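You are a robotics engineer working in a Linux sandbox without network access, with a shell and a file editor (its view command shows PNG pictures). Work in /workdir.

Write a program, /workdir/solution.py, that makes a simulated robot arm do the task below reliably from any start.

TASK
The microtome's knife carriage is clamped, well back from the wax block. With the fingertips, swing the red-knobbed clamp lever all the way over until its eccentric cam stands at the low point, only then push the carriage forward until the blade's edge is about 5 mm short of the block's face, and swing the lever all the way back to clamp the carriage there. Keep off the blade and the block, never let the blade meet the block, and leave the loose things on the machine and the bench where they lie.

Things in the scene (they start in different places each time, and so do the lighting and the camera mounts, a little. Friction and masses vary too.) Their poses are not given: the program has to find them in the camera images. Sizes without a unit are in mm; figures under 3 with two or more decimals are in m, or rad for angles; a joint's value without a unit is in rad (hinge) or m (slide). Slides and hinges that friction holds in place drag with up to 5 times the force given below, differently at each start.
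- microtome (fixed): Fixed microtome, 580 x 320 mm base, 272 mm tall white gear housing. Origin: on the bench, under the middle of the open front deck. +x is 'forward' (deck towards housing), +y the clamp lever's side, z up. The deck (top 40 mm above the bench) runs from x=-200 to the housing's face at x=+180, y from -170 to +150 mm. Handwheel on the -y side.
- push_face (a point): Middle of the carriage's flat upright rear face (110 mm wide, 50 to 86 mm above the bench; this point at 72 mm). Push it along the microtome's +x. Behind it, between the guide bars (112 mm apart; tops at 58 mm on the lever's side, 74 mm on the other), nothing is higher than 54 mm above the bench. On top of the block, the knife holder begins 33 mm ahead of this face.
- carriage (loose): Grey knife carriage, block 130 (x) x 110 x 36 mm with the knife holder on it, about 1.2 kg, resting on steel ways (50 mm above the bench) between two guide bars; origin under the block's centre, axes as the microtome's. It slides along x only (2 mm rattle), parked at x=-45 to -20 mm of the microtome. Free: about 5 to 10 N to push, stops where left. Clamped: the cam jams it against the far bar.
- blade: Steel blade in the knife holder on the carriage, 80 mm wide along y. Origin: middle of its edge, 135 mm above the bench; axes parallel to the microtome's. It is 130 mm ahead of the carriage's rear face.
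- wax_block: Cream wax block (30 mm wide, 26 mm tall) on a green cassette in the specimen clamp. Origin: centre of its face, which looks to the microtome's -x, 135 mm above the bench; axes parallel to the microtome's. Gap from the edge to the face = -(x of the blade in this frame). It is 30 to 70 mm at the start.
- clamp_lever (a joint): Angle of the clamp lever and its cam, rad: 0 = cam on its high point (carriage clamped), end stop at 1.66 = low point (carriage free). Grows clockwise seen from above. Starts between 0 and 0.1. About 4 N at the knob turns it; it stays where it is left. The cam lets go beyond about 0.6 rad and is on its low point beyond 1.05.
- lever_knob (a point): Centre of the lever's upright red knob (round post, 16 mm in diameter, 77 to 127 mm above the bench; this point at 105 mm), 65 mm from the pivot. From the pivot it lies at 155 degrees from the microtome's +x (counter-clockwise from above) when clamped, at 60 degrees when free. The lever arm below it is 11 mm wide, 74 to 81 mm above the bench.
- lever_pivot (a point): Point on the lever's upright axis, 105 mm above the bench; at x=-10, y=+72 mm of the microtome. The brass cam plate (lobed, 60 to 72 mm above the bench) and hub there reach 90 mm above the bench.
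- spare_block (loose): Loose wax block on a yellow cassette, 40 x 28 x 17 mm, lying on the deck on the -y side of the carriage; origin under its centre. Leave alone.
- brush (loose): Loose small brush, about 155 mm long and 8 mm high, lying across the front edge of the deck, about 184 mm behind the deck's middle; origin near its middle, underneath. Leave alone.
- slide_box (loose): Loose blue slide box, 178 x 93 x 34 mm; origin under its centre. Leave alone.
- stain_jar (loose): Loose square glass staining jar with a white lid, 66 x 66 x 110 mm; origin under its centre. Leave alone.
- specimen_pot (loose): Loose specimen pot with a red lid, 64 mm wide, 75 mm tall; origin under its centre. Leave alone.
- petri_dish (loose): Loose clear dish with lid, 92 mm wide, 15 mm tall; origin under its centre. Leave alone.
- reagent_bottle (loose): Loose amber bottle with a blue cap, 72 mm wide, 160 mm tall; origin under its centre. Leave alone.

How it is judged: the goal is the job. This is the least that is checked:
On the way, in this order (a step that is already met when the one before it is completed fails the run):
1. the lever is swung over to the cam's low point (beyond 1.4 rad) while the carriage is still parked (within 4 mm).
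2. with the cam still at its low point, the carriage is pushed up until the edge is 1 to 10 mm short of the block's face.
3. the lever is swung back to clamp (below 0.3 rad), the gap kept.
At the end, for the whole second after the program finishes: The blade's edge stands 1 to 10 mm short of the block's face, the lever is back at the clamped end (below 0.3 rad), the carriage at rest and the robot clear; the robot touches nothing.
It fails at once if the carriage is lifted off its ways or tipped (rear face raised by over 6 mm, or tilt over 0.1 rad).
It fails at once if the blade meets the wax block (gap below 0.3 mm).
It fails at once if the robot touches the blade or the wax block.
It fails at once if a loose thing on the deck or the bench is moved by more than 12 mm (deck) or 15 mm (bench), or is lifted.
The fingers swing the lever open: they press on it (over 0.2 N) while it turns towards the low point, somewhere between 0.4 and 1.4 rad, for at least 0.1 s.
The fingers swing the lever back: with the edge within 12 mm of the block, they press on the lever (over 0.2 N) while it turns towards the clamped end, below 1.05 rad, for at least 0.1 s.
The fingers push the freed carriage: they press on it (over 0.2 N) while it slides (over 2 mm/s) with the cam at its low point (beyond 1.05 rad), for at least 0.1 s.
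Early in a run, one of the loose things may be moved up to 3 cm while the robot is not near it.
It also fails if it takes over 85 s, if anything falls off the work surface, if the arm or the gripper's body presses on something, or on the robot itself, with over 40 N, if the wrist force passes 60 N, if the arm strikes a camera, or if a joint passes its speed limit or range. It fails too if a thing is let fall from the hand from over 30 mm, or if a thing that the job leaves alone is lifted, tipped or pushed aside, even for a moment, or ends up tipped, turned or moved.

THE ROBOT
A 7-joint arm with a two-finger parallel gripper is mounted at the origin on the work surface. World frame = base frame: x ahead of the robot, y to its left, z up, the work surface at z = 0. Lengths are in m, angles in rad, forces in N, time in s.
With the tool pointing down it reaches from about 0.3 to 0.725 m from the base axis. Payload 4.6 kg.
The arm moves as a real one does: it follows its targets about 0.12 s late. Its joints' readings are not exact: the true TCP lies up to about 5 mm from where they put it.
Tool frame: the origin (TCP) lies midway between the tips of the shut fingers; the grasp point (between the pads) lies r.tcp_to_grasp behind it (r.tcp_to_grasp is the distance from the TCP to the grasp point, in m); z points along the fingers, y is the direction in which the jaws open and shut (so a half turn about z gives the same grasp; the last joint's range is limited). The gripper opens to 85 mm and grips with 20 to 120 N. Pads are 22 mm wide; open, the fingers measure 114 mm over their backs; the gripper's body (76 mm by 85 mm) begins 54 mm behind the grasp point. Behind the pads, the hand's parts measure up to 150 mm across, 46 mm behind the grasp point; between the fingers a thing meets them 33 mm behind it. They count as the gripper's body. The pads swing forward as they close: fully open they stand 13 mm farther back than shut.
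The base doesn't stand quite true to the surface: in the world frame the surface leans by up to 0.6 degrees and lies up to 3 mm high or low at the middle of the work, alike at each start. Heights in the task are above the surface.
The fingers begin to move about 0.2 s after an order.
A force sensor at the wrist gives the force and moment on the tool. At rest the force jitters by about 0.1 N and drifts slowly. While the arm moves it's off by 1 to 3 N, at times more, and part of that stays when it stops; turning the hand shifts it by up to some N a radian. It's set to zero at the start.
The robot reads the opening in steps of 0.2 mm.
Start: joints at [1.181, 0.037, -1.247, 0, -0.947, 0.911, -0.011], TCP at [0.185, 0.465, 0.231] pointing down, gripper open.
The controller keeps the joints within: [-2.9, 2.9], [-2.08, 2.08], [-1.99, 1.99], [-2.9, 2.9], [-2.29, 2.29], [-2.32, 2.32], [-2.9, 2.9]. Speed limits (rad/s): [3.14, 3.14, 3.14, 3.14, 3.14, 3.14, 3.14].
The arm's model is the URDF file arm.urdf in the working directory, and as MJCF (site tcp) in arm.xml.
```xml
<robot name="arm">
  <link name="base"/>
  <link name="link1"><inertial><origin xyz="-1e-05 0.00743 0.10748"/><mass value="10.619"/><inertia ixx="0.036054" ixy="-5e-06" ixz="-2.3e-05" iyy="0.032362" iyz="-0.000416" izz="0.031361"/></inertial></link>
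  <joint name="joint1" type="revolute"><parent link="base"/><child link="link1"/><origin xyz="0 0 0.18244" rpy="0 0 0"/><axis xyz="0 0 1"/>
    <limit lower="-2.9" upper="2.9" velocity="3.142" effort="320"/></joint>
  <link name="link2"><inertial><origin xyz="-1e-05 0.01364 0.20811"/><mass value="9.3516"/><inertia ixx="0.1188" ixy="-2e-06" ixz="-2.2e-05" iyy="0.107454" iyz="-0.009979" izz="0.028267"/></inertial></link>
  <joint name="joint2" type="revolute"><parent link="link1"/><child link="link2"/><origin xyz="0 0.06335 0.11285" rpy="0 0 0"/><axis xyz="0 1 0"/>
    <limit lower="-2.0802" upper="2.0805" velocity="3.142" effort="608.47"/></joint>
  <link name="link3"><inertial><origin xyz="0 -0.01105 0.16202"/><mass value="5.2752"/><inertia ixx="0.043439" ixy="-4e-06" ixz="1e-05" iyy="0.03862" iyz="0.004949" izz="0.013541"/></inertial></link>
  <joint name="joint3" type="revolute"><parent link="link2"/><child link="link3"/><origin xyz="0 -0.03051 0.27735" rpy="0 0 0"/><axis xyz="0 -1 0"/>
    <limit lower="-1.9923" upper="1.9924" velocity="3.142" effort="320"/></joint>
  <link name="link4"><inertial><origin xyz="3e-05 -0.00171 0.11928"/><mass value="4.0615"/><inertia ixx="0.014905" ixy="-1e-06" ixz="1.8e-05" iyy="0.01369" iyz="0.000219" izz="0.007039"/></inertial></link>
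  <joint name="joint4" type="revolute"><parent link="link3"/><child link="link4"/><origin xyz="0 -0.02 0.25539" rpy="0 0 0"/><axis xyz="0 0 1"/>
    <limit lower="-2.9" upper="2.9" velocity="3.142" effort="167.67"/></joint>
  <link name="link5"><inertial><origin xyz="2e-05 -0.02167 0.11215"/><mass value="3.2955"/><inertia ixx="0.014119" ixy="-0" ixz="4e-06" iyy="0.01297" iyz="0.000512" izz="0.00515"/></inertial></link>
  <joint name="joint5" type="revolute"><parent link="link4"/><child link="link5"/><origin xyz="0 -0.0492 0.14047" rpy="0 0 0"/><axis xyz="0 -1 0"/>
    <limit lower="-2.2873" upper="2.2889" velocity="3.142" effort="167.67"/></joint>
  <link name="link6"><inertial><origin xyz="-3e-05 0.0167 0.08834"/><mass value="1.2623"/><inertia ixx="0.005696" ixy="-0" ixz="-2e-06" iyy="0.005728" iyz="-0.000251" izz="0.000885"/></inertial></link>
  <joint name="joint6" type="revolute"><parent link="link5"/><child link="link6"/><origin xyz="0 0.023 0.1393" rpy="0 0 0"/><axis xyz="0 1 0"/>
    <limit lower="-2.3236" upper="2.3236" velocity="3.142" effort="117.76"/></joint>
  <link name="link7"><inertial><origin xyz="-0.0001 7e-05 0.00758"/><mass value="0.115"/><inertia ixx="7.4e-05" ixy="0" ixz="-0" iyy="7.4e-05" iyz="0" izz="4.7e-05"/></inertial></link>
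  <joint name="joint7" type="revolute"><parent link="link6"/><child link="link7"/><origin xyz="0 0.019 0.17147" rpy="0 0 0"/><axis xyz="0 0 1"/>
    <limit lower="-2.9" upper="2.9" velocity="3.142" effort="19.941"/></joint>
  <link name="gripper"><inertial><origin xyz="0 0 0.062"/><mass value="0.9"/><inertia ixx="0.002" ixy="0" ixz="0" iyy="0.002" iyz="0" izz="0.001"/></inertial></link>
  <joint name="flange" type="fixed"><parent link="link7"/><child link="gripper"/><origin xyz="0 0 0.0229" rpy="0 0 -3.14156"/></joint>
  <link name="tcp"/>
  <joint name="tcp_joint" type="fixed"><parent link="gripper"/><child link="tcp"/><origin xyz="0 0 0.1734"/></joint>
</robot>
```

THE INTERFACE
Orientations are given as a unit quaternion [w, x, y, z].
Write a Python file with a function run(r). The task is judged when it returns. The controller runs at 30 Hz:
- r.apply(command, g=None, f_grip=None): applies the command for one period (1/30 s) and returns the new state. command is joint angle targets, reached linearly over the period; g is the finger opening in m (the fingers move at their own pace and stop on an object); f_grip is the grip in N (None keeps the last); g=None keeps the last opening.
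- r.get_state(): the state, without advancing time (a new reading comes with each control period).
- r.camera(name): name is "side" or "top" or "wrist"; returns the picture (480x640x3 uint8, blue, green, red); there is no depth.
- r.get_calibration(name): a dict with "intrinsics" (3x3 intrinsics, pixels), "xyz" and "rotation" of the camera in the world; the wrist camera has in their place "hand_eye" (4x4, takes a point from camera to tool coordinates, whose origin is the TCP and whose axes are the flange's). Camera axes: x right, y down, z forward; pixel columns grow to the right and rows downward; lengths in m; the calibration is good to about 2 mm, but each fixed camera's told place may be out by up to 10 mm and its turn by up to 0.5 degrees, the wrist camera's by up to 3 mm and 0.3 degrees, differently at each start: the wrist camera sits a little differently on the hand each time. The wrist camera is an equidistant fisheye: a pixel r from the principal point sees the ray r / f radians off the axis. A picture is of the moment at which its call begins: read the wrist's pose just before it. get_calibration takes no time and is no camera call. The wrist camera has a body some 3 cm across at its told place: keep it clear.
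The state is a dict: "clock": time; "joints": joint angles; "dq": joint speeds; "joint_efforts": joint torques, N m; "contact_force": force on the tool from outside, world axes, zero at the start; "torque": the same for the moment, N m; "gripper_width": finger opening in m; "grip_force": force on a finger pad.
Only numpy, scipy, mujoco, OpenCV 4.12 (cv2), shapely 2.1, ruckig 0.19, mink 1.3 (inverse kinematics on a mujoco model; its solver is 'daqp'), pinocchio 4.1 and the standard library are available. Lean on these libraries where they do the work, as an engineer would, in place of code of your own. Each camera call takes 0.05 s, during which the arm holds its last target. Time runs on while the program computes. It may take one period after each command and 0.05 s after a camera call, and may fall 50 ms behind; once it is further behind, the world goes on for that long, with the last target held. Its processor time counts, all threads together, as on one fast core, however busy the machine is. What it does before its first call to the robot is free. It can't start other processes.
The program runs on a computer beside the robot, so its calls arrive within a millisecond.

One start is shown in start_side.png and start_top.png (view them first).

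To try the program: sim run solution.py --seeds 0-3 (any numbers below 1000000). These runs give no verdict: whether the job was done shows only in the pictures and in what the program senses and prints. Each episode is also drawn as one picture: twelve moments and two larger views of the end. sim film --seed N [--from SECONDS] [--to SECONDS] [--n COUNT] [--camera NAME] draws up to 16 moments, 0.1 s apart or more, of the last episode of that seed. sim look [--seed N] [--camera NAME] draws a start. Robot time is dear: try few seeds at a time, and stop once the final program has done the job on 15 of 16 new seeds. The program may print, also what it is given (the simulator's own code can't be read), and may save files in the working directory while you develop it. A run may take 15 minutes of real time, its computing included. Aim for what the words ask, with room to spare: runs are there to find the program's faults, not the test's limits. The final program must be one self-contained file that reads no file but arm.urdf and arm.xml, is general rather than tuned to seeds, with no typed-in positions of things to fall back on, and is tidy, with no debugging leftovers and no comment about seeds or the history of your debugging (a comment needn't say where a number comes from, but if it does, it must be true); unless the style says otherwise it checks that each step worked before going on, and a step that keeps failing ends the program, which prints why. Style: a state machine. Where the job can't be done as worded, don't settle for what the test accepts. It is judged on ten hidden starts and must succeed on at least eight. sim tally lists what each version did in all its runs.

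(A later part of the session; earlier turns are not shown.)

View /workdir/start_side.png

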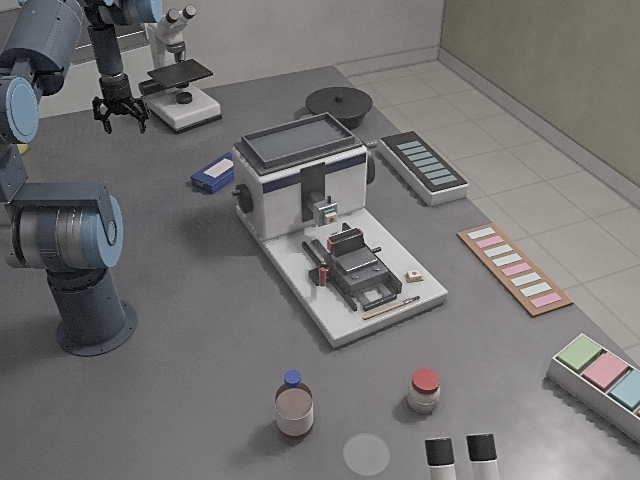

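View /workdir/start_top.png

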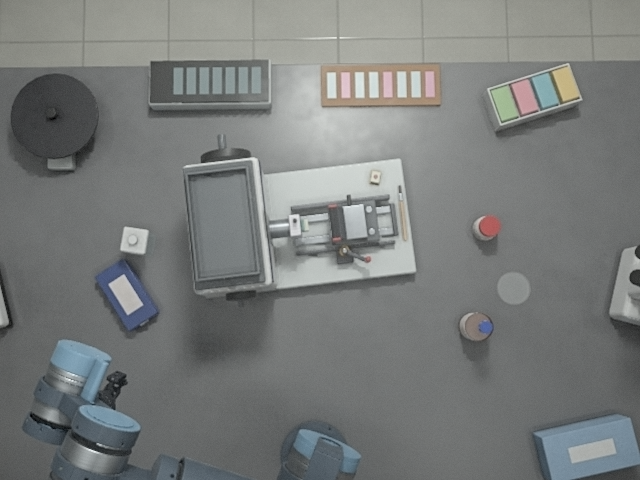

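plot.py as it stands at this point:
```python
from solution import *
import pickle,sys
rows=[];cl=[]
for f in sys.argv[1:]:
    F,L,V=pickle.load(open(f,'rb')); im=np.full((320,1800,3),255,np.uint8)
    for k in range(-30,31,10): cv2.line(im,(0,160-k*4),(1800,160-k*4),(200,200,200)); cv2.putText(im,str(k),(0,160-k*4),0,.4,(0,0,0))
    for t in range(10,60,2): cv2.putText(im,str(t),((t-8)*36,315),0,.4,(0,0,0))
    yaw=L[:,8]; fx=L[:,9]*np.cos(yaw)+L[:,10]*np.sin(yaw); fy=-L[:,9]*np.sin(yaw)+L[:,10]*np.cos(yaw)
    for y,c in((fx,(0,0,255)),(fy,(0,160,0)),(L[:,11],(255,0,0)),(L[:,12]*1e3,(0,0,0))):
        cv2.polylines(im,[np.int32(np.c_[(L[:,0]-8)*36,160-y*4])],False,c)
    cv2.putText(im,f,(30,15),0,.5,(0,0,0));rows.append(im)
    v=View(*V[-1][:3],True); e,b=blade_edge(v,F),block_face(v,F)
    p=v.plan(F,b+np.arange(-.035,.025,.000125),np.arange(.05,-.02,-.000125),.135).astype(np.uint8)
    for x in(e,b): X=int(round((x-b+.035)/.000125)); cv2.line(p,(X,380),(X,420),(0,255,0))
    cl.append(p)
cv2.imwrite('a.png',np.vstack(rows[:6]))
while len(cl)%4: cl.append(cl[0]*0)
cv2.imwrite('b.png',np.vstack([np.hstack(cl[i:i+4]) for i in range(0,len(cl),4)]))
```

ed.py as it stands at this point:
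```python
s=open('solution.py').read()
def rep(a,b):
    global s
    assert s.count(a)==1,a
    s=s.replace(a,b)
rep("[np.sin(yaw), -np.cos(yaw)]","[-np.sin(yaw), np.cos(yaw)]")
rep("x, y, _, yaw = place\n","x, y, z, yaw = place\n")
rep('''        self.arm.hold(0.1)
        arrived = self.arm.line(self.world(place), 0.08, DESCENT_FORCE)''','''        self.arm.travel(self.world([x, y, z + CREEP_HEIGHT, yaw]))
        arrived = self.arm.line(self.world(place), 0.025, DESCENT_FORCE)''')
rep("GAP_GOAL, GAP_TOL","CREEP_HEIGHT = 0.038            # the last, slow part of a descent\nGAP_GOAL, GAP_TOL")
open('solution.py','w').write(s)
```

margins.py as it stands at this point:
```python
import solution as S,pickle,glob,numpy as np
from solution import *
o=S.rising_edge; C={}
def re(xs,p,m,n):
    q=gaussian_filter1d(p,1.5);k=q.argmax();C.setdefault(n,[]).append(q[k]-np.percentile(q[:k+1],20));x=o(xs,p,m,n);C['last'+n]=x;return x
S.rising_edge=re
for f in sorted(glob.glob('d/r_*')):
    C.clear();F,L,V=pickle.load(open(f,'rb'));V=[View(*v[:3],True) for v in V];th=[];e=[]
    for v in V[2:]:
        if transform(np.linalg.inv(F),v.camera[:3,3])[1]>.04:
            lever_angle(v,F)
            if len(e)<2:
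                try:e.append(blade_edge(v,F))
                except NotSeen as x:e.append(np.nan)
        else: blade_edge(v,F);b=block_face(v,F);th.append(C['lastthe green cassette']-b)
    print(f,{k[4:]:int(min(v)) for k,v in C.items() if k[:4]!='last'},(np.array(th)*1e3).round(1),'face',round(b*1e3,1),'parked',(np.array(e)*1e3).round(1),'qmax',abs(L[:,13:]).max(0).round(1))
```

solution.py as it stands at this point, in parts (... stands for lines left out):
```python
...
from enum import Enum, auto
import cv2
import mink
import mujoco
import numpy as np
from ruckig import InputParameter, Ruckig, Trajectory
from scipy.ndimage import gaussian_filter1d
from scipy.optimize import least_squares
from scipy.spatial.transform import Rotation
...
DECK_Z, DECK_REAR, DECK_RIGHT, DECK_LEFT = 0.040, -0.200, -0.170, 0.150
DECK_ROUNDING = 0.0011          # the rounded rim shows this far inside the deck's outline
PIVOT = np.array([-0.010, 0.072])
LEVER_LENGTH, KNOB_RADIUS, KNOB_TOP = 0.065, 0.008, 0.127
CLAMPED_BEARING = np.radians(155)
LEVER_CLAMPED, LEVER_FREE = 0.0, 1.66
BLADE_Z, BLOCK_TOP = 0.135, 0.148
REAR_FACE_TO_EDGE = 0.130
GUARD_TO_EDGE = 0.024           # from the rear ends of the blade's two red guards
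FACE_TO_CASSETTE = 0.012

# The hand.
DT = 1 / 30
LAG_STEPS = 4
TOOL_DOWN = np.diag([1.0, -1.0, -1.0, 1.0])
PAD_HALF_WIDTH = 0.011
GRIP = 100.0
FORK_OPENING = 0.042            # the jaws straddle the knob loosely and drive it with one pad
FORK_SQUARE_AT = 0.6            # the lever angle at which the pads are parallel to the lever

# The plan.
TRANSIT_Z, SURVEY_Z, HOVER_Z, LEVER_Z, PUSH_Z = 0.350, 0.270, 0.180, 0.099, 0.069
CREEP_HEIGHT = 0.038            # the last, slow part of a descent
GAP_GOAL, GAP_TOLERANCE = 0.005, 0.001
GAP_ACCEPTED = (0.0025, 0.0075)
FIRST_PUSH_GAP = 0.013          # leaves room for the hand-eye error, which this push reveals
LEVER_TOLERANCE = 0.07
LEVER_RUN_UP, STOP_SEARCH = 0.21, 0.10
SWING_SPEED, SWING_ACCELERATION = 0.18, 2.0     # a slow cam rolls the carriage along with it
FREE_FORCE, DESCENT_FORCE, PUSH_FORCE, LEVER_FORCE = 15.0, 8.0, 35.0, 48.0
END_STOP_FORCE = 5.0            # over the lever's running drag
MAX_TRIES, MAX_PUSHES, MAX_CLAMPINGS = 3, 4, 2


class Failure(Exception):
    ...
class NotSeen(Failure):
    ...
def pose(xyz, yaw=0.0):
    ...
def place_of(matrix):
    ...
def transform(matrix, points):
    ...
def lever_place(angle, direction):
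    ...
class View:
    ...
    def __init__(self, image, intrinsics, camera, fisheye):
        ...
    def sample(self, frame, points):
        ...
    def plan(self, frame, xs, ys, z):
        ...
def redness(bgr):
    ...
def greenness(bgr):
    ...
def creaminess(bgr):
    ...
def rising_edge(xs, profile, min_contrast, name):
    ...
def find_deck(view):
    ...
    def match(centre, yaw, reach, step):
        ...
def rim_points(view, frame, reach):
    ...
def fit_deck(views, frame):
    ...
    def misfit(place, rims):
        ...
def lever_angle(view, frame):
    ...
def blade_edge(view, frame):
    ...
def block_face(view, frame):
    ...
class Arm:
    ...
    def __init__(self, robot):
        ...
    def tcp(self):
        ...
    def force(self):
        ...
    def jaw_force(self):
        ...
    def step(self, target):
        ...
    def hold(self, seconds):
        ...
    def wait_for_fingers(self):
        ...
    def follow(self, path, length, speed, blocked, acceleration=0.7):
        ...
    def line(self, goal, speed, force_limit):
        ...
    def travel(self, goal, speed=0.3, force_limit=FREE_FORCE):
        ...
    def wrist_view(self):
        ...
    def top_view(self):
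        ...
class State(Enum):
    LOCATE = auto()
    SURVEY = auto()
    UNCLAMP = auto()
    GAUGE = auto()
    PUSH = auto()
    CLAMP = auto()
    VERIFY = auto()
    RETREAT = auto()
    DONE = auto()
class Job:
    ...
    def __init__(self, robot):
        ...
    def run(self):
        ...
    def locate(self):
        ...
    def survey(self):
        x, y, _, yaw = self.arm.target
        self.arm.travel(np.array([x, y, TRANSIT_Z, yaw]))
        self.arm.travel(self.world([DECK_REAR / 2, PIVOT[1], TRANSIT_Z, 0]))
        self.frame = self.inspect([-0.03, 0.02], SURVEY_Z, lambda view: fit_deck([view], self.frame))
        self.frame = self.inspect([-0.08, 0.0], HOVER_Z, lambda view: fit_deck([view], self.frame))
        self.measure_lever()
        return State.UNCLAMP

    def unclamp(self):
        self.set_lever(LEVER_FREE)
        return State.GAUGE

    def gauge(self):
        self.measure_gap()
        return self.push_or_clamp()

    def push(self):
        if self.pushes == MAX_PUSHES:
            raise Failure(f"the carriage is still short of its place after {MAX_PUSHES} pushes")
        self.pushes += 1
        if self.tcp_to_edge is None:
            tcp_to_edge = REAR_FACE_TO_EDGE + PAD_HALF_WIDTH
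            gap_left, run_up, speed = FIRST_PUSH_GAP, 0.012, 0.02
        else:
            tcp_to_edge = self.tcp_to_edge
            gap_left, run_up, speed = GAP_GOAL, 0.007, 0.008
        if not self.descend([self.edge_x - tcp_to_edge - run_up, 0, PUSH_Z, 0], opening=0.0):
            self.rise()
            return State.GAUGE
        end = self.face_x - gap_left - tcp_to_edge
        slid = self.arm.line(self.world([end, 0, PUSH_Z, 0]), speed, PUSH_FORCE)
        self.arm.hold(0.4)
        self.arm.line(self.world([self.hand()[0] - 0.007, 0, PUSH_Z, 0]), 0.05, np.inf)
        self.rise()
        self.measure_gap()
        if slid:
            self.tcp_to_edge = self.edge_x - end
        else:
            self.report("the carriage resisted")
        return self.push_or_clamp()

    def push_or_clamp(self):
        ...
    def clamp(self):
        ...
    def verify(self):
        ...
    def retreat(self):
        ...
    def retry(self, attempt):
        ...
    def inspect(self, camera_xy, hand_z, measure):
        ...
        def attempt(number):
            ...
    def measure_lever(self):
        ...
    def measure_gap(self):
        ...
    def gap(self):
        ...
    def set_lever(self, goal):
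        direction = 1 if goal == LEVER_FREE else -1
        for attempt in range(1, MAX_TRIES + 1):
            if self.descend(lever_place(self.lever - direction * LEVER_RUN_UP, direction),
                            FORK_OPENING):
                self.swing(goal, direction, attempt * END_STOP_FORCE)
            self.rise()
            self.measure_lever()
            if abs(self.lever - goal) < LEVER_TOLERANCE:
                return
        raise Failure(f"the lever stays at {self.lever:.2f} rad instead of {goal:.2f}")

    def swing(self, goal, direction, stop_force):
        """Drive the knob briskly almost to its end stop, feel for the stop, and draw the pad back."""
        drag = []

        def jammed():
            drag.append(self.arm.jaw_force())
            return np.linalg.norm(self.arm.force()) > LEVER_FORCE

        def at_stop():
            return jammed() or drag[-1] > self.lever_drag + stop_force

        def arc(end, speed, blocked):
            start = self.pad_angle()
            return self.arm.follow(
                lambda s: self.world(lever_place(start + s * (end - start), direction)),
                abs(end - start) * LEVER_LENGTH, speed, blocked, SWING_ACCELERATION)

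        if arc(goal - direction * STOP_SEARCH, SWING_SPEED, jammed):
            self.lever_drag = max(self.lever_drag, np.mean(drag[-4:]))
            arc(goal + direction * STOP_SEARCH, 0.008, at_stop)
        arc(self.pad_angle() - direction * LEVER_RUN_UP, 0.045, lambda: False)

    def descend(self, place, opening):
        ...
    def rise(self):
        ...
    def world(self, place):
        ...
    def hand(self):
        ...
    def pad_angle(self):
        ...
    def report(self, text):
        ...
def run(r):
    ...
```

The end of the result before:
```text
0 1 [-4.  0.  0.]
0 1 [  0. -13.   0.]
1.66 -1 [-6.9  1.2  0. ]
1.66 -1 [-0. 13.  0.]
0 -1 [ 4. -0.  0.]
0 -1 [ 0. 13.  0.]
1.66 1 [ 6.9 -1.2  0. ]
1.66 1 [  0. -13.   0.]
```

```bash
cd /workdir; sed -i 's/arc(goal + direction \* STOP_SEARCH, 0.008/arc(goal + direction * 2 * STOP_SEARCH, 0.010/' solution.py; cat solution.py t2.py > probe2.py; sim run probe2.py --seeds 5; python3 plot.py d/r_3555711.pkl
```

View /workdir/a.png

```text
seed 5: stopped at 62.57 s: the program stopped with an error, or used up its computing time (62.57 s, 0.07 s of it while the program computed)
  peaks (forces smoothed over 0.04 s; joint_speed as a share of its limit): {'wrist_N': 38.5, 'joint_speed': 0.55}
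  printed:
    Traceback (most recent call last):
      File "/workdir/probe2.py", line 583, in run
        try: j.run()
             ~~~~~^^
      File "/workdir/probe2.py", line 570, in _r
        j.set_lever(g); n=e(); print('   v',v,'goal',g,'shift %.1f'%(n-p)); p=n
        ~~~~~~~~~~~^^^
      File "/workdir/probe2.py", line 500, in set_lever
        raise Failure(f"the lever stays at {self.lever:.2f} rad instead of {goal:.2f}")
    program.Failure: the lever stays at 0.08 rad instead of 0.00
      8.1 s  lever at 0.024 rad
     17.0 s  lever at 1.637 rad
       v 0.18 goal 1.66 shift -2.5
     26.7 s  lever at 0.070 rad
       v 0.18 goal 0.0 shift 0.0
     36.0 s  lever at 1.638 rad
       v 0.12 goal 1.66 shift -1.6
     46.0 s  lever at 0.076 rad
     54.2 s  lever at 0.075 rad
     62.5 s  lever at 0.076 rad
    d/r_3555711.pkl [array([ 0.6204, -0.079 ,  0.    ,  1.501 ]), array([ 0.624 , -0.0726, -0.0049,  1.5024]), array([ 0.6242, -0.073 , -0.0053,  1.502 ])]
seed 5 drawn, picture: /workdir/pics/film_22_5.png
1 run
Traceback (most recent call last):
  File "/workdir/plot.py", line 12, in <module>
    v=View(*V[-1][:3],True); e,b=blade_edge(v,F),block_face(v,F)
                                                 ~~~~~~~~~~^^^^^
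  File "/workdir/solution.py", line 239, in block_face
    expected = rising_edge(xs, green, 10, "the green cassette") - FACE_TO_CASSETTE
               ~~~~~~~~~~~^^^^^^^^^^^^^^^^^^^^^^^^^^^^^^^^^^^^^
  File "/workdir/solution.py", line 137, in rising_edge
    raise NotSeen(f"cannot see {name}")
solution.NotSeen: cannot see the green cassette
```

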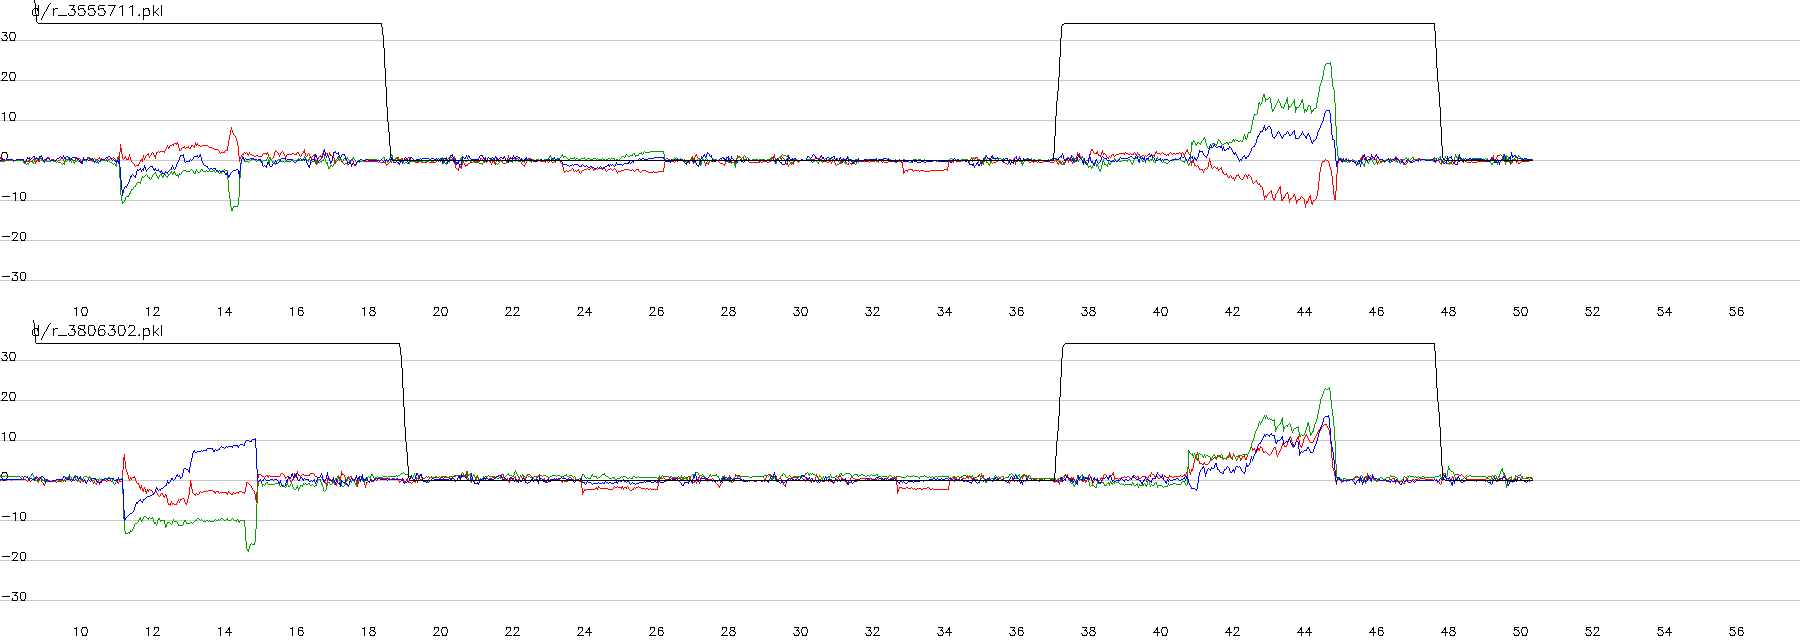

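```bash
cd /workdir; cat > tr.py <<'E'
from solution import *
import pickle,sys
F,L,V=pickle.load(open(sys.argv[1],'rb'));I=np.linalg.inv(F)
for a,b,k in eval(sys.argv[2]):
  for l in L[(L[:,0]>a)&(L[:,0]<b)][::k]:
    p=place_of(I@pose(l[5:8],l[8]));c=place_of(I@pose(l[1:4],l[4]));f=pose([0,0,0],-l[8])[:3,:3]@l[9:12]
    g=lambda y:(2*(CLAMPED_BEARING-np.pi-y)-FORK_SQUARE_AT)
    print('%.2f cmd %.3f act %.3f'%(l[0],g(c[3]),g(p[3])),(p[:3]*1e3).round(1),f.round(1),round(l[12]*1e3,1))
  print()
cv2.imwrite('a.png',np.hstack([View(*V[i][:3],True).plan(F,np.arange(-.12,.04,.00025),np.arange(.11,-.06,-.00025),.086) for i in (2,6,-1)]).astype(np.uint8))
E
python3 tr.py d/r_3555711.pkl "[(11.2,13.6,2),(21,24,2),(57.5,59.8,3)]"
```

View /workdir/a.png

```text
11.22 cmd -0.186 act -0.186 [-65.2  98.5 117.3] [ 0.2 -0.9 -0.3] 42.0
11.28 cmd -0.186 act -0.186 [-65.2  98.6 115.6] [ 0.3  0.1 -0.4] 42.0
11.35 cmd -0.186 act -0.186 [-65.2  98.6 114. ] [ 0.5 -0.7 -0.2] 42.0
11.42 cmd -0.186 act -0.186 [-65.2  98.5 112.3] [ 0.5 -0.2  0. ] 42.0
11.48 cmd -0.186 act -0.186 [-65.1  98.5 110.6] [ 0.3 -0.   0.2] 42.0
11.55 cmd -0.186 act -0.186 [-65.2  98.5 109. ] [ 0.2 -0.5  0.2] 42.0
11.62 cmd -0.186 act -0.186 [-65.2  98.5 107.3] [ 0.8 -0.4  0.5] 42.0
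11.68 cmd -0.186 act -0.186 [-65.1  98.5 105.6] [ 0.1 -0.8  0.6] 42.0
11.75 cmd -0.186 act -0.186 [-65.1  98.5 104. ] [-0.4 -0.2 -0.3] 42.0
11.82 cmd -0.186 act -0.186 [-65.1  98.5 102.3] [-0.5  0.   0.2] 42.0
11.88 cmd -0.186 act -0.186 [-65.1  98.5 100.7] [-0.3 -0.6  0.2] 42.0
11.95 cmd -0.186 act -0.186 [-65.1  98.6  99.6] [ 0.1 -0.3 -0.3] 42.0
12.02 cmd -0.186 act -0.186 [-65.1  98.6  99.2] [ 0.2 -0.4  0.2] 42.0
12.08 cmd -0.184 act -0.186 [-65.2  98.5  99.1] [ 0.4 -0.4  0. ] 42.0
12.15 cmd -0.145 act -0.183 [-65.1  98.6  98.9] [ 0.3 -0.6  0.5] 42.0
12.22 cmd -0.014 act -0.155 [-64.7  99.6  98.6] [ 1.  -2.   1.1] 42.0
12.28 cmd 0.167 act -0.069 [-62.5 104.   98.6] [ 1.  -1.6 -0.7] 42.0
12.35 cmd 0.351 act 0.070 [-58.  111.   98.7] [ -4.  -12.4  -2.3] 42.0
12.42 cmd 0.536 act 0.239 [-52.2 119.1  98.7] [ -9.6 -13.8  -3.5] 42.0
12.48 cmd 0.721 act 0.416 [-43.7 127.4  98.6] [-7.7 -8.2 -1.5] 42.0
12.55 cmd 0.905 act 0.597 [-33.4 133.3  98.7] [-6.  -6.9 -2. ] 42.0
12.62 cmd 1.090 act 0.780 [-22.  137.3  98.7] [-4.4 -6.1  0. ] 42.0
12.68 cmd 1.275 act 0.963 [-10.1 139.3  98.7] [-5.2 -6.  -0.5] 42.0
12.75 cmd 1.445 act 1.147 [  2.1 139.2  98.7] [-2.  -5.1  0.8] 42.0
12.82 cmd 1.542 act 1.320 [ 13.5 137.4  98.5] [-1.8 -3.7  2.9] 42.0
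12.88 cmd 1.560 act 1.447 [ 22.1 134.8  98.4] [-0.9 -3.7  2.3] 42.0
12.95 cmd 1.561 act 1.513 [ 26.7 132.9  98.5] [ 0.9 -4.3  2.3] 42.0
13.02 cmd 1.572 act 1.542 [ 28.5 132.1  98.5] [ 2.  -4.9  1.5] 42.0
13.08 cmd 1.582 act 1.560 [ 29.4 131.6  98.5] [ 4.  -5.1 -1.2] 42.0
13.15 cmd 1.592 act 1.574 [ 30.1 131.2  98.6] [ 3.6 -5.2 -2.3] 42.0
13.22 cmd 1.602 act 1.585 [ 30.7 130.8  98.6] [ 3.7 -5.5 -2. ] 42.0
13.28 cmd 1.613 act 1.596 [ 31.3 130.5  98.6] [ 3.8 -5.3 -1.8] 42.0
13.35 cmd 1.623 act 1.607 [ 31.9 130.1  98.6] [ 3.7 -5.2 -1.5] 42.0
13.42 cmd 1.633 act 1.617 [ 32.5 129.8  98.6] [ 3.6 -5.6 -1.2] 42.0
13.48 cmd 1.643 act 1.627 [ 33.1 129.4  98.6] [ 3.5 -5.5 -1.2] 42.0
13.55 cmd 1.654 act 1.638 [ 33.5 129.2  98.6] [  1.9 -13.2  -0.2] 42.0

21.02 cmd 1.847 act 1.847 [ 19.5 122.3 111.5] [ 1.  -0.6  0.9] 42.0
21.08 cmd 1.847 act 1.847 [ 19.5 122.3 109.8] [ 1.6 -0.5  0.5] 42.0
21.15 cmd 1.847 act 1.847 [ 19.5 122.3 108.1] [ 1.8 -0.9  0.7] 42.0
21.22 cmd 1.847 act 1.847 [ 19.5 122.3 106.5] [ 2.  -0.7  0.6] 42.0
21.28 cmd 1.847 act 1.847 [ 19.5 122.3 104.8] [ 1.8 -0.3  0.6] 42.0
21.35 cmd 1.847 act 1.847 [ 19.5 122.3 103.1] [1.8 0.5 0.7] 42.0
21.42 cmd 1.847 act 1.847 [ 19.5 122.3 101.5] [1.4 0.  0.5] 42.0
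21.48 cmd 1.847 act 1.847 [ 19.5 122.4 100.1] [ 1.3 -0.2  0.2] 42.0
21.55 cmd 1.847 act 1.847 [ 19.5 122.4  99.3] [ 1.2 -0.4  0.1] 42.0
21.62 cmd 1.847 act 1.847 [ 19.5 122.4  99.1] [ 1.3 -0.4  0.2] 42.0
21.68 cmd 1.835 act 1.847 [ 19.5 122.3  99.1] [ 1.4 -0.3  0.4] 42.0
21.75 cmd 1.752 act 1.838 [ 19.3 122.6  98.7] [ 1.7 -0.2  0.4] 42.0
21.82 cmd 1.587 act 1.781 [ 16.8 123.7  98.7] [3.1 1.4 0.5] 42.0
21.88 cmd 1.403 act 1.665 [ 10.7 126.7  98.6] [1.8 1.6 0.6] 42.0
21.95 cmd 1.218 act 1.509 [  2.  130.4  98.6] [-3.1  7.7  2.8] 42.0
22.02 cmd 1.033 act 1.336 [ -8.  133.5  98.5] [-9.2 10.4  6.8] 42.0
22.08 cmd 0.849 act 1.156 [-19.1 134.4  98. ] [-6.8  9.5  4.3] 42.0
22.15 cmd 0.664 act 0.974 [-30.3 133.1  97.7] [-7.2  8.9  2.6] 42.0
22.22 cmd 0.479 act 0.791 [-41.2 129.1  97.6] [-4.8  6.8  1.3] 42.0
22.28 cmd 0.297 act 0.608 [-51.4 122.7  97.6] [-4.8  7.4  0.5] 42.0
22.35 cmd 0.154 act 0.426 [-60.4 114.9  97.7] [-7.8  9.2  1.8] 42.0
22.42 cmd 0.103 act 0.270 [-67.1 108.4  97.4] [-10.5  12.5   8.4] 42.0
22.48 cmd 0.100 act 0.174 [-71.1 103.3  97.3] [-10.8  12.7   7.3] 42.0
22.55 cmd 0.094 act 0.129 [-72.9 100.7  97.3] [-10.5  11.3   6. ] 42.0
22.62 cmd 0.083 act 0.107 [-73.5  99.6  97.3] [-9.5 12.4  5. ] 42.0
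22.68 cmd 0.073 act 0.092 [-73.9  98.9  97.3] [-9.8 12.7  4.9] 42.0
22.75 cmd 0.063 act 0.079 [-74.2  98.4  97.3] [-10.4  12.6   5.2] 42.0
22.82 cmd 0.053 act 0.068 [-74.5  97.8  97.3] [-11.   13.3   5.5] 42.0
22.88 cmd 0.042 act 0.058 [-74.9  97.   97.3] [-10.3  11.7   3.3] 42.0
22.95 cmd 0.032 act 0.048 [-75.2  96.4  97.3] [-10.9  12.2   4. ] 42.0
23.02 cmd 0.022 act 0.037 [-75.4  95.8  97.2] [-9.8 10.7  3.6] 42.0
23.08 cmd 0.012 act 0.027 [-75.8  94.9  97.2] [-9.8 10.6  1.9] 42.0
23.15 cmd 0.001 act 0.017 [-76.   94.4  97.2] [-11.   11.5   2.9] 42.0
23.22 cmd -0.009 act 0.007 [-76.3  93.8  97.2] [-11.5  11.7   3.8] 42.0
23.28 cmd -0.019 act -0.004 [-76.5  93.3  97.2] [-11.3  12.5   3.3] 42.0
23.35 cmd -0.029 act -0.014 [-76.8  92.6  97.2] [-11.4  12.2   3.6] 42.0
23.42 cmd -0.040 act -0.024 [-77.   92.   97.2] [-11.3  12.1   3.8] 42.0
23.48 cmd -0.050 act -0.034 [-77.3  91.1  97.2] [-9.5 10.8  2.1] 42.0
23.55 cmd -0.060 act -0.044 [-77.5  90.3  97.2] [-10.4  11.1   1.3] 42.0
23.62 cmd -0.071 act -0.055 [-77.7  89.6  97.2] [-11.4  13.    1.7] 42.0
23.68 cmd -0.081 act -0.065 [-77.7  89.5  97.1] [-9.4 16.4  3.7] 42.0
23.75 cmd -0.081 act -0.075 [-77.7  89.5  97. ] [-8.3 20.   6.1] 42.0
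23.82 cmd -0.071 act -0.079 [-77.7  89.4  97. ] [-7.2 21.2  7.2] 42.0
23.88 cmd -0.059 act -0.078 [-77.7  89.4  97. ] [-7.4 21.3  6.2] 42.0
23.95 cmd -0.015 act -0.067 [-77.7  89.6  97.1] [-7.5 15.1 -0.1] 42.0

57.52 cmd 0.285 act 0.285 [-68.8 106.7 105.6] [ 0.5 -0.2  0.3] 42.0
57.62 cmd 0.285 act 0.285 [-68.8 106.6 103.1] [ 0.6 -0.5  0.3] 42.0
57.72 cmd 0.285 act 0.285 [-68.8 106.7 100.7] [ 0.1 -0.3  0.4] 42.0
57.82 cmd 0.285 act 0.285 [-68.8 106.7  99.4] [ 0.4 -0.6 -0.1] 42.0
57.92 cmd 0.284 act 0.285 [-68.8 106.7  99.1] [ 0.2 -0.5  0.1] 42.0
58.02 cmd 0.207 act 0.277 [-68.9 106.3  98.6] [0.1 0.1 0. ] 42.0
58.12 cmd 0.107 act 0.203 [-71.  102.4  98.3] [ 0.2 -0.3  0.9] 42.0
58.22 cmd 0.099 act 0.131 [-73.5  97.7  98.3] [-0.6 -0.3 -0. ] 42.0
58.32 cmd 0.083 act 0.104 [-74.5  96.3  98.4] [ 0.   0.1 -0.5] 42.0
58.42 cmd 0.068 act 0.085 [-75.1  95.3  98.7] [ 0.6 -0.3 -0.3] 42.0
58.52 cmd 0.053 act 0.070 [-75.7  94.2  98.8] [ 0.3 -0.2 -0.7] 42.0
58.62 cmd 0.037 act 0.054 [-76.2  93.3  98.9] [-0.1 -0.3 -0.2] 42.0
58.72 cmd 0.022 act 0.039 [-76.3  93.   98.8] [-0.1  5.8  2.7] 42.0
58.82 cmd 0.006 act 0.023 [-76.5  92.4  98.8] [-1.1  7.9  4.8] 42.0
58.92 cmd -0.009 act 0.007 [-76.8  91.7  98.8] [-1.8  8.9  5.7] 42.0
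59.02 cmd -0.024 act -0.008 [-77.1  91.   98.7] [-2.9  9.5  6.2] 42.0
59.12 cmd -0.040 act -0.023 [-77.5  90.1  98.7] [-3.7  9.9  6.9] 42.0
59.22 cmd -0.055 act -0.039 [-77.7  89.5  98.7] [-3.1 14.   8.8] 42.0
59.32 cmd -0.071 act -0.054 [-77.6  89.3  98.6] [-4.9 18.6 11.9] 42.0
59.42 cmd -0.086 act -0.070 [-77.6  89.2  98.5] [-6.  23.7 15.5] 42.1
59.52 cmd -0.101 act -0.086 [-77.5  89.1  98.4] [-7.2 28.8 19. ] 42.1
59.62 cmd -0.086 act -0.095 [-77.5  89.   98.3] [-8.  31.2 21.5] 42.1
59.72 cmd -0.053 act -0.091 [-77.4  89.   98.4] [-7.5 28.2 15.7] 42.1
```

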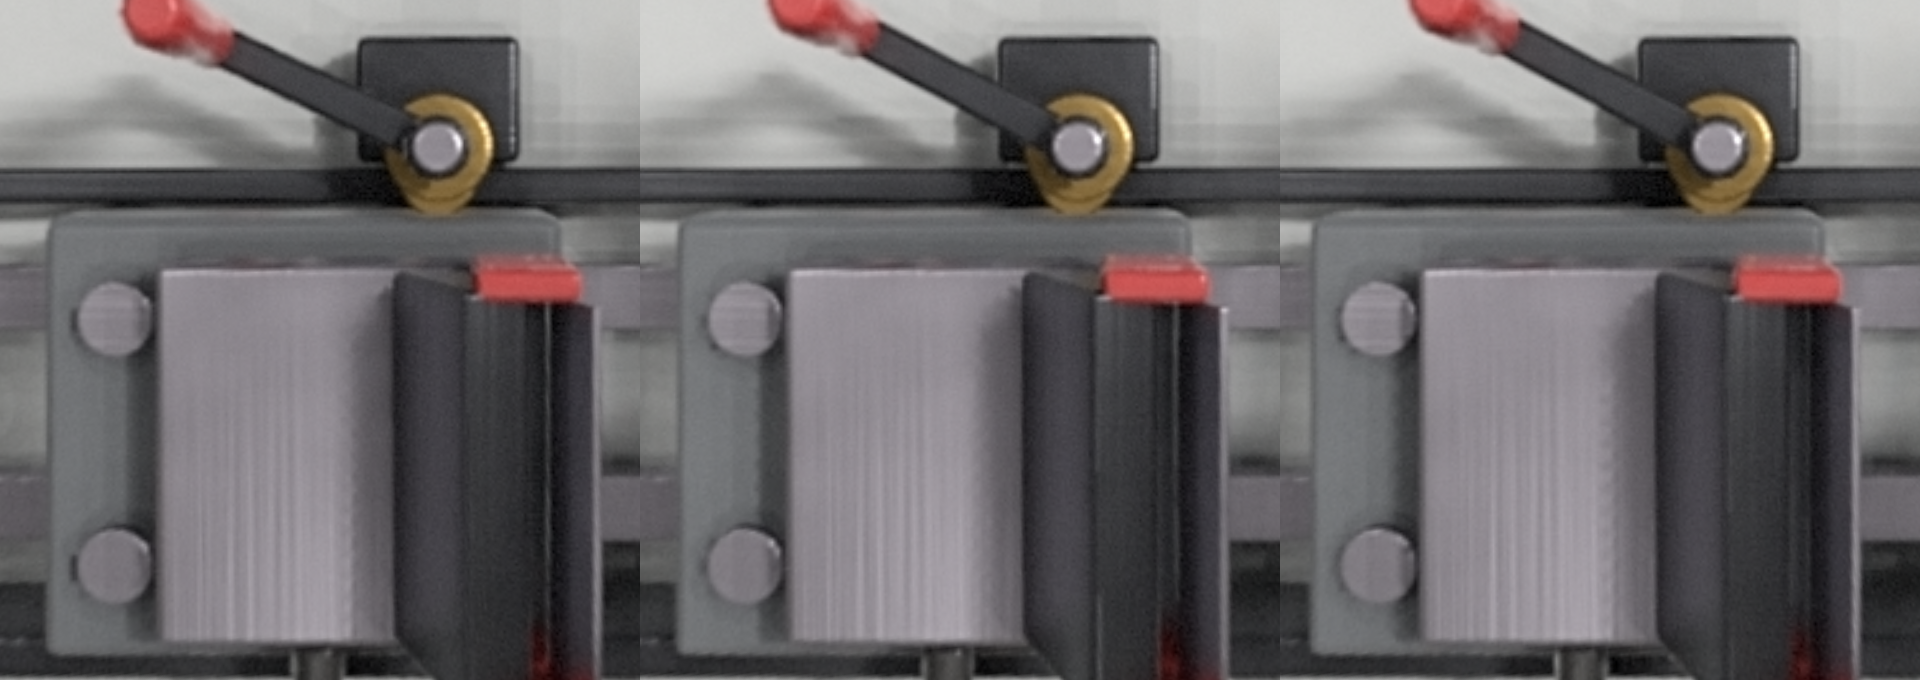

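```bash
cd /workdir; cat > ed.py <<'E'
s=open('solution.py').read()
def rep(a,b):
    global s
    assert s.count(a)==1,a
    s=s.replace(a,b)
rep("FORK_OPENING = 0.042","FORK_OPENING = 0.052")
rep("LEVER_TOLERANCE = 0.07\n","LEVER_TOLERANCE = {LEVER_FREE: 0.07, LEVER_CLAMPED: 0.15}   # the loaded cam can ease off its stop\n")
rep("< LEVER_TOLERANCE:","< LEVER_TOLERANCE[goal]:")
rep("0.21, 0.10","0.38, 0.10")
rep("= 0.18, 2.0 ","= 0.22, 2.0 ")
rep("0.180, 0.099, 0.069","0.180, 0.097, 0.069")
rep("direction * LEVER_RUN_UP, 0.045","direction * LEVER_RUN_UP / 2, 0.045")
rep("GAP_GOAL, GAP_TOLERANCE = 0.005, 0.001","GAP_GOAL, GAP_TOLERANCE = 0.0053, 0.001         # clamping may draw the carriage a little forward")
rep('''        self.measure_lever()
        return State.UNCLAMP''','''        self.measure_gap()
        self.measure_lever()
        return State.UNCLAMP''')
rep('''    def gauge(self):
        self.measure_gap()
''','''    def gauge(self):
        edge_before = self.edge_x
        self.measure_gap()
        self.report(f"the carriage has shifted by {1000 * (self.edge_x - edge_before):+.1f} mm")
''')
open('solution.py','w').write(s)
E
python3 ed.py;python3 -c "
from solution import *
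for a,d in((0,1),(1.66,-1),(0,-1),(1.66,1)):
  k=PIVOT+LEVER_LENGTH*np.array([np.cos(CLAMPED_BEARING-a),np.sin(CLAMPED_BEARING-a)])
  for p in (lever_place(a-d*LEVER_RUN_UP,d),lever_place(a,d)): print(a,d,(transform(np.linalg.inv(pose(p[:3],p[3])),[*k,p[2]])*1e3).round(1),(transform(pose(p[:3],p[3]),[[0,.041,0],[0,-.041,0]])[:,:2]*1e3).round().tolist())
"; cat solution.py tail.py > dev.py; rm d/r_*; sim run dev.py --seeds 4-6; python3 plot.py d/r_*; python3 margins.py
```

View /workdir/a.png

```text
0 1 [-7.3  5.5  0. ] [[-44.0, 126.0], [-87.0, 56.0]]
0 1 [  0. -18.   0.] [[-29.0, 143.0], [-84.0, 82.0]]
1.66 -1 [-12.4  -3.2   0. ] [[64.0, 108.0], [-17.0, 123.0]]
1.66 -1 [-0. 18.  0.] [[46.0, 128.0], [-36.0, 128.0]]
0 -1 [ 7.3 -5.5  0. ] [[-36.0, 133.0], [-102.0, 84.0]]
0 -1 [ 0. 18.  0.] [[-53.0, 117.0], [-109.0, 56.0]]
1.66 1 [12.4  3.2  0. ] [[57.0, 148.0], [-23.0, 132.0]]
1.66 1 [  0. -18.   0.] [[82.0, 128.0], [-0.0, 128.0]]
seed 4: ran (51.01 s, 0.06 s of it while the program computed)
  peaks (forces smoothed over 0.04 s; joint_speed as a share of its limit): {'wrist_N': 25.27, 'joint_speed': 0.67}
  printed:
      8.5 s  gap 45.2 mm
      9.9 s  lever at 0.105 rad
     18.6 s  lever at 1.640 rad
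     20.0 s  gap 46.8 mm
     20.0 s  the carriage has shifted by -1.6 mm
     29.2 s  gap 12.3 mm
     37.6 s  gap 5.6 mm
     46.9 s  lever at 0.019 rad
     48.3 s  gap 5.4 mm
     49.7 s  done
    d/r_3450046.pkl [array([ 0.6239, -0.117 ,  0.    ,  1.4137]), array([ 0.6304, -0.1191, -0.0061,  1.4305]), array([ 0.6307, -0.1194, -0.0065,  1.4294])]
seed 5: ran (50.68 s, 0.07 s of it while the program computed)
  peaks (forces smoothed over 0.04 s; joint_speed as a share of its limit): {'wrist_N': 23.23, 'joint_speed': 0.67}
  printed:
      8.3 s  gap 51.4 mm
      9.8 s  lever at 0.025 rad
     18.1 s  lever at 1.637 rad
     19.5 s  gap 54.4 mm
     19.5 s  the carriage has shifted by -2.7 mm
     29.1 s  gap 10.4 mm
     37.3 s  gap 5.3 mm
     46.5 s  lever at 0.021 rad
     48.0 s  gap 5.3 mm
     49.4 s  done
    d/r_3555711.pkl [array([ 0.6204, -0.079 ,  0.    ,  1.501 ]), array([ 0.624 , -0.0726, -0.0049,  1.5024]), array([ 0.6242, -0.073 , -0.0053,  1.502 ])]
seed 6: ran (50.87 s, 0.05 s of it while the program computed)
  peaks (forces smoothed over 0.04 s; joint_speed as a share of its limit): {'wrist_N': 32.58, 'joint_speed': 0.67}
  printed:
      8.4 s  gap 41.4 mm
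      9.8 s  lever at 0.095 rad
     18.6 s  lever at 1.647 rad
     20.1 s  gap 43.1 mm
     20.1 s  the carriage has shifted by -1.9 mm
     29.0 s  gap 12.6 mm
     37.5 s  gap 5.6 mm
     46.7 s  lever at 0.017 rad
     48.1 s  gap 5.0 mm
     49.6 s  done
    d/r_3806302.pkl [array([ 0.5927, -0.0708,  0.    ,  1.7279]), array([ 5.9330e-01, -6.4600e-02, -1.5000e-03,  1.7276e+00]), array([ 0.5936, -0.0647, -0.0019,  1.7264])]
seed 4 drawn, picture: /workdir/pics/film_25_4.png
seed 5 drawn, picture: /workdir/pics/film_25_5.png
seed 6 drawn, picture: /workdir/pics/film_25_6.png
3 run
d/r_3450046.pkl {"blade's guards": 83, 'green cassette': 36, 'wax block': 13, "lever's knob": 97} [12.  12.4 12.6 12.5 12.5] face 81.0 parked [35.1 33.5] qmax [1.2 0.6 1.5 0.  1.1 1.3 1.9]
d/r_3555711.pkl {"blade's guards": 110, 'green cassette': 34, 'wax block': 15, "lever's knob": 108} [11.6 12.1 12.1 12.1 12.2] face 73.9 parked [21.2 18.7] qmax [1.2 0.6 1.6 0.  1.1 1.3 1.9]
d/r_3806302.pkl {"blade's guards": 84, 'green cassette': 30, 'wax block': 11, "lever's knob": 90} [11.5 11.9 12.1 12.  12. ] face 82.9 parked [40.8 39.1] qmax [1.2 0.5 1.6 0.  1.1 1.3 2.1]
```

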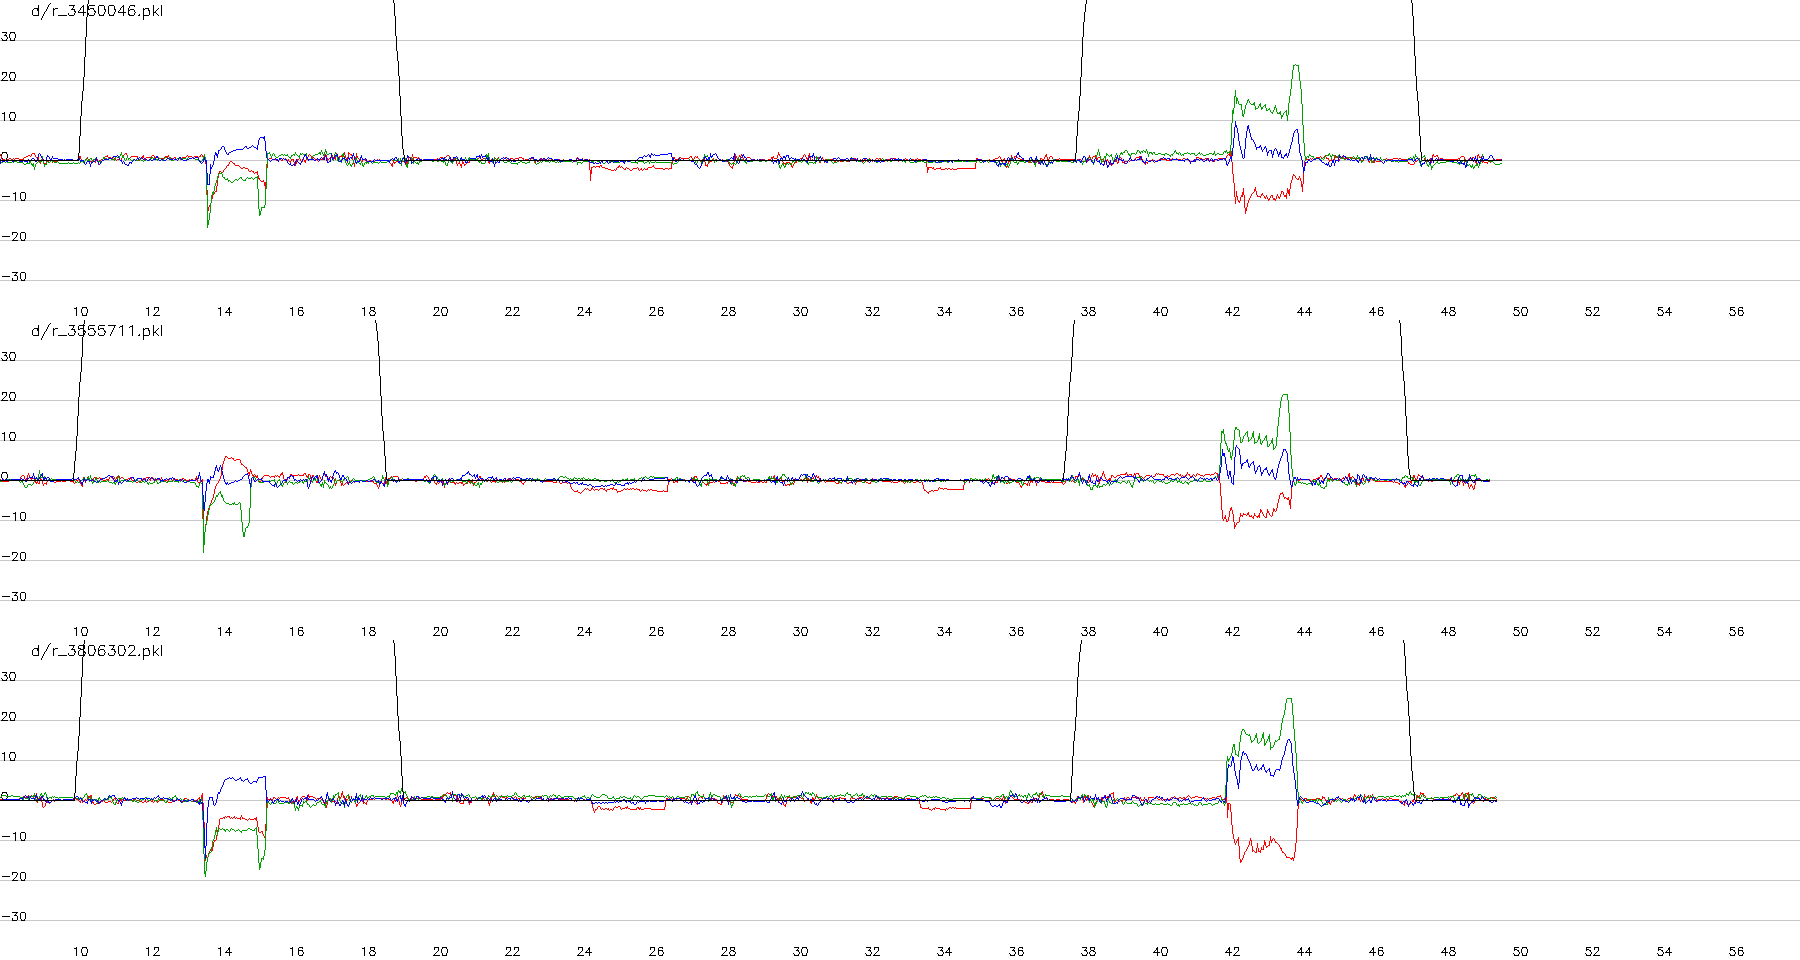

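```bash
cd /workdir; sed -i 's/= 0.22, 2.0 /= 0.18, 2.0 /; s/0.38, 0.10/0.32, 0.10/; s/0.180, 0.097, 0.069/0.180, 0.099, 0.069/' solution.py; sim run solution.py --seeds 100-107
```

```text
seed 100: ran (51.23 s, 0.07 s of it while the program computed)
  peaks (forces smoothed over 0.04 s; joint_speed as a share of its limit): {'wrist_N': 24.26, 'joint_speed': 0.56}
  printed:
      8.4 s  gap 41.4 mm
      9.9 s  lever at 0.093 rad
     18.8 s  lever at 1.635 rad
     20.2 s  gap 43.0 mm
     20.2 s  the carriage has shifted by -1.6 mm
     29.2 s  gap 14.6 mm
     37.9 s  gap 5.2 mm
     47.0 s  lever at 0.025 rad
     48.5 s  gap 5.2 mm
     49.9 s  done
seed 101: ran (52.32 s, 0.07 s of it while the program computed)
  peaks (forces smoothed over 0.04 s; joint_speed as a share of its limit): {'wrist_N': 29.94, 'joint_speed': 0.55}
  printed:
      8.6 s  gap 57.7 mm
     10.1 s  lever at 0.109 rad
     19.1 s  lever at 1.635 rad
     20.6 s  gap 58.9 mm
     20.6 s  the carriage has shifted by -1.2 mm
     30.4 s  gap 13.8 mm
     39.0 s  gap 5.3 mm
     48.1 s  lever at 0.015 rad
     49.6 s  gap 5.0 mm
     51.0 s  done
seed 102: ran (51.14 s, 0.06 s of it while the program computed)
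  peaks (forces smoothed over 0.04 s; joint_speed as a share of its limit): {'wrist_N': 29.16, 'joint_speed': 0.57}
  printed:
      8.4 s  gap 47.7 mm
      9.8 s  lever at 0.115 rad
     18.5 s  lever at 1.641 rad
     20.0 s  gap 49.3 mm
     20.0 s  the carriage has shifted by -1.5 mm
     29.3 s  gap 11.8 mm
     37.6 s  gap 5.3 mm
     46.9 s  lever at 0.015 rad
     48.4 s  gap 4.2 mm
     49.8 s  done
seed 103: ran (51.18 s, 0.07 s of it while the program computed)
  peaks (forces smoothed over 0.04 s; joint_speed as a share of its limit): {'wrist_N': 28.32, 'joint_speed': 0.54}
  printed:
      8.6 s  gap 40.6 mm
     10.1 s  lever at 0.097 rad
     19.0 s  lever at 1.639 rad
     20.4 s  gap 42.2 mm
     20.4 s  the carriage has shifted by -1.7 mm
     29.4 s  gap 13.8 mm
     38.0 s  gap 5.2 mm
     47.0 s  lever at 0.027 rad
     48.4 s  gap 5.0 mm
     49.9 s  done
seed 104: ran (51.07 s, 0.05 s of it while the program computed)
  peaks (forces smoothed over 0.04 s; joint_speed as a share of its limit): {'wrist_N': 19.71, 'joint_speed': 0.56}
  printed:
      8.3 s  gap 46.1 mm
      9.8 s  lever at 0.078 rad
     18.5 s  lever at 1.627 rad
     19.9 s  gap 48.3 mm
     19.9 s  the carriage has shifted by -2.2 mm
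     29.2 s  gap 14.1 mm
     37.9 s  gap 5.3 mm
     46.9 s  lever at 0.017 rad
     48.4 s  gap 5.4 mm
     49.8 s  done
seed 105: ran (51.17 s, 0.05 s of it while the program computed)
  peaks (forces smoothed over 0.04 s; joint_speed as a share of its limit): {'wrist_N': 23.56, 'joint_speed': 0.56}
  printed:
      8.3 s  gap 53.9 mm
      9.7 s  lever at 0.070 rad
     18.4 s  lever at 1.656 rad
     19.8 s  gap 56.0 mm
     19.8 s  the carriage has shifted by -2.0 mm
     29.5 s  gap 12.1 mm
     37.9 s  gap 5.2 mm
     47.0 s  lever at 0.009 rad
     48.4 s  gap 4.6 mm
     49.9 s  done
seed 106: ran (51.08 s, 0.06 s of it while the program computed)
  peaks (forces smoothed over 0.04 s; joint_speed as a share of its limit): {'wrist_N': 22.2, 'joint_speed': 0.54}
  printed:
      8.7 s  gap 43.5 mm
     10.2 s  lever at 0.047 rad
     18.8 s  lever at 1.647 rad
     20.2 s  gap 45.3 mm
     20.2 s  the carriage has shifted by -1.7 mm
     29.3 s  gap 12.1 mm
     37.7 s  gap 5.3 mm
     46.9 s  lever at 0.015 rad
     48.3 s  gap 5.5 mm
     49.8 s  done
seed 107: ran (51.2 s, 0.05 s of it while the program computed)
  peaks (forces smoothed over 0.04 s; joint_speed as a share of its limit): {'wrist_N': 30.18, 'joint_speed': 0.55}
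  printed:
      8.6 s  gap 43.5 mm
     10.0 s  lever at 0.029 rad
     18.8 s  lever at 1.638 rad
     20.2 s  gap 45.9 mm
     20.2 s  the carriage has shifted by -2.4 mm
     29.3 s  gap 12.5 mm
     37.8 s  gap 5.4 mm
     47.1 s  lever at 0.012 rad
     48.5 s  gap 4.1 mm
     49.9 s  done
seed 100 drawn, picture: /workdir/pics/film_33_100.png
seed 101 drawn, picture: /workdir/pics/film_33_101.png
seed 102 drawn, picture: /workdir/pics/film_33_102.png
seed 103 drawn, picture: /workdir/pics/film_33_103.png
seed 104 drawn, picture: /workdir/pics/film_33_104.png
seed 105 drawn, picture: /workdir/pics/film_33_105.png
seed 106 drawn, picture: /workdir/pics/film_33_106.png
seed 107 drawn, picture: /workdir/pics/film_33_107.png
8 run
```

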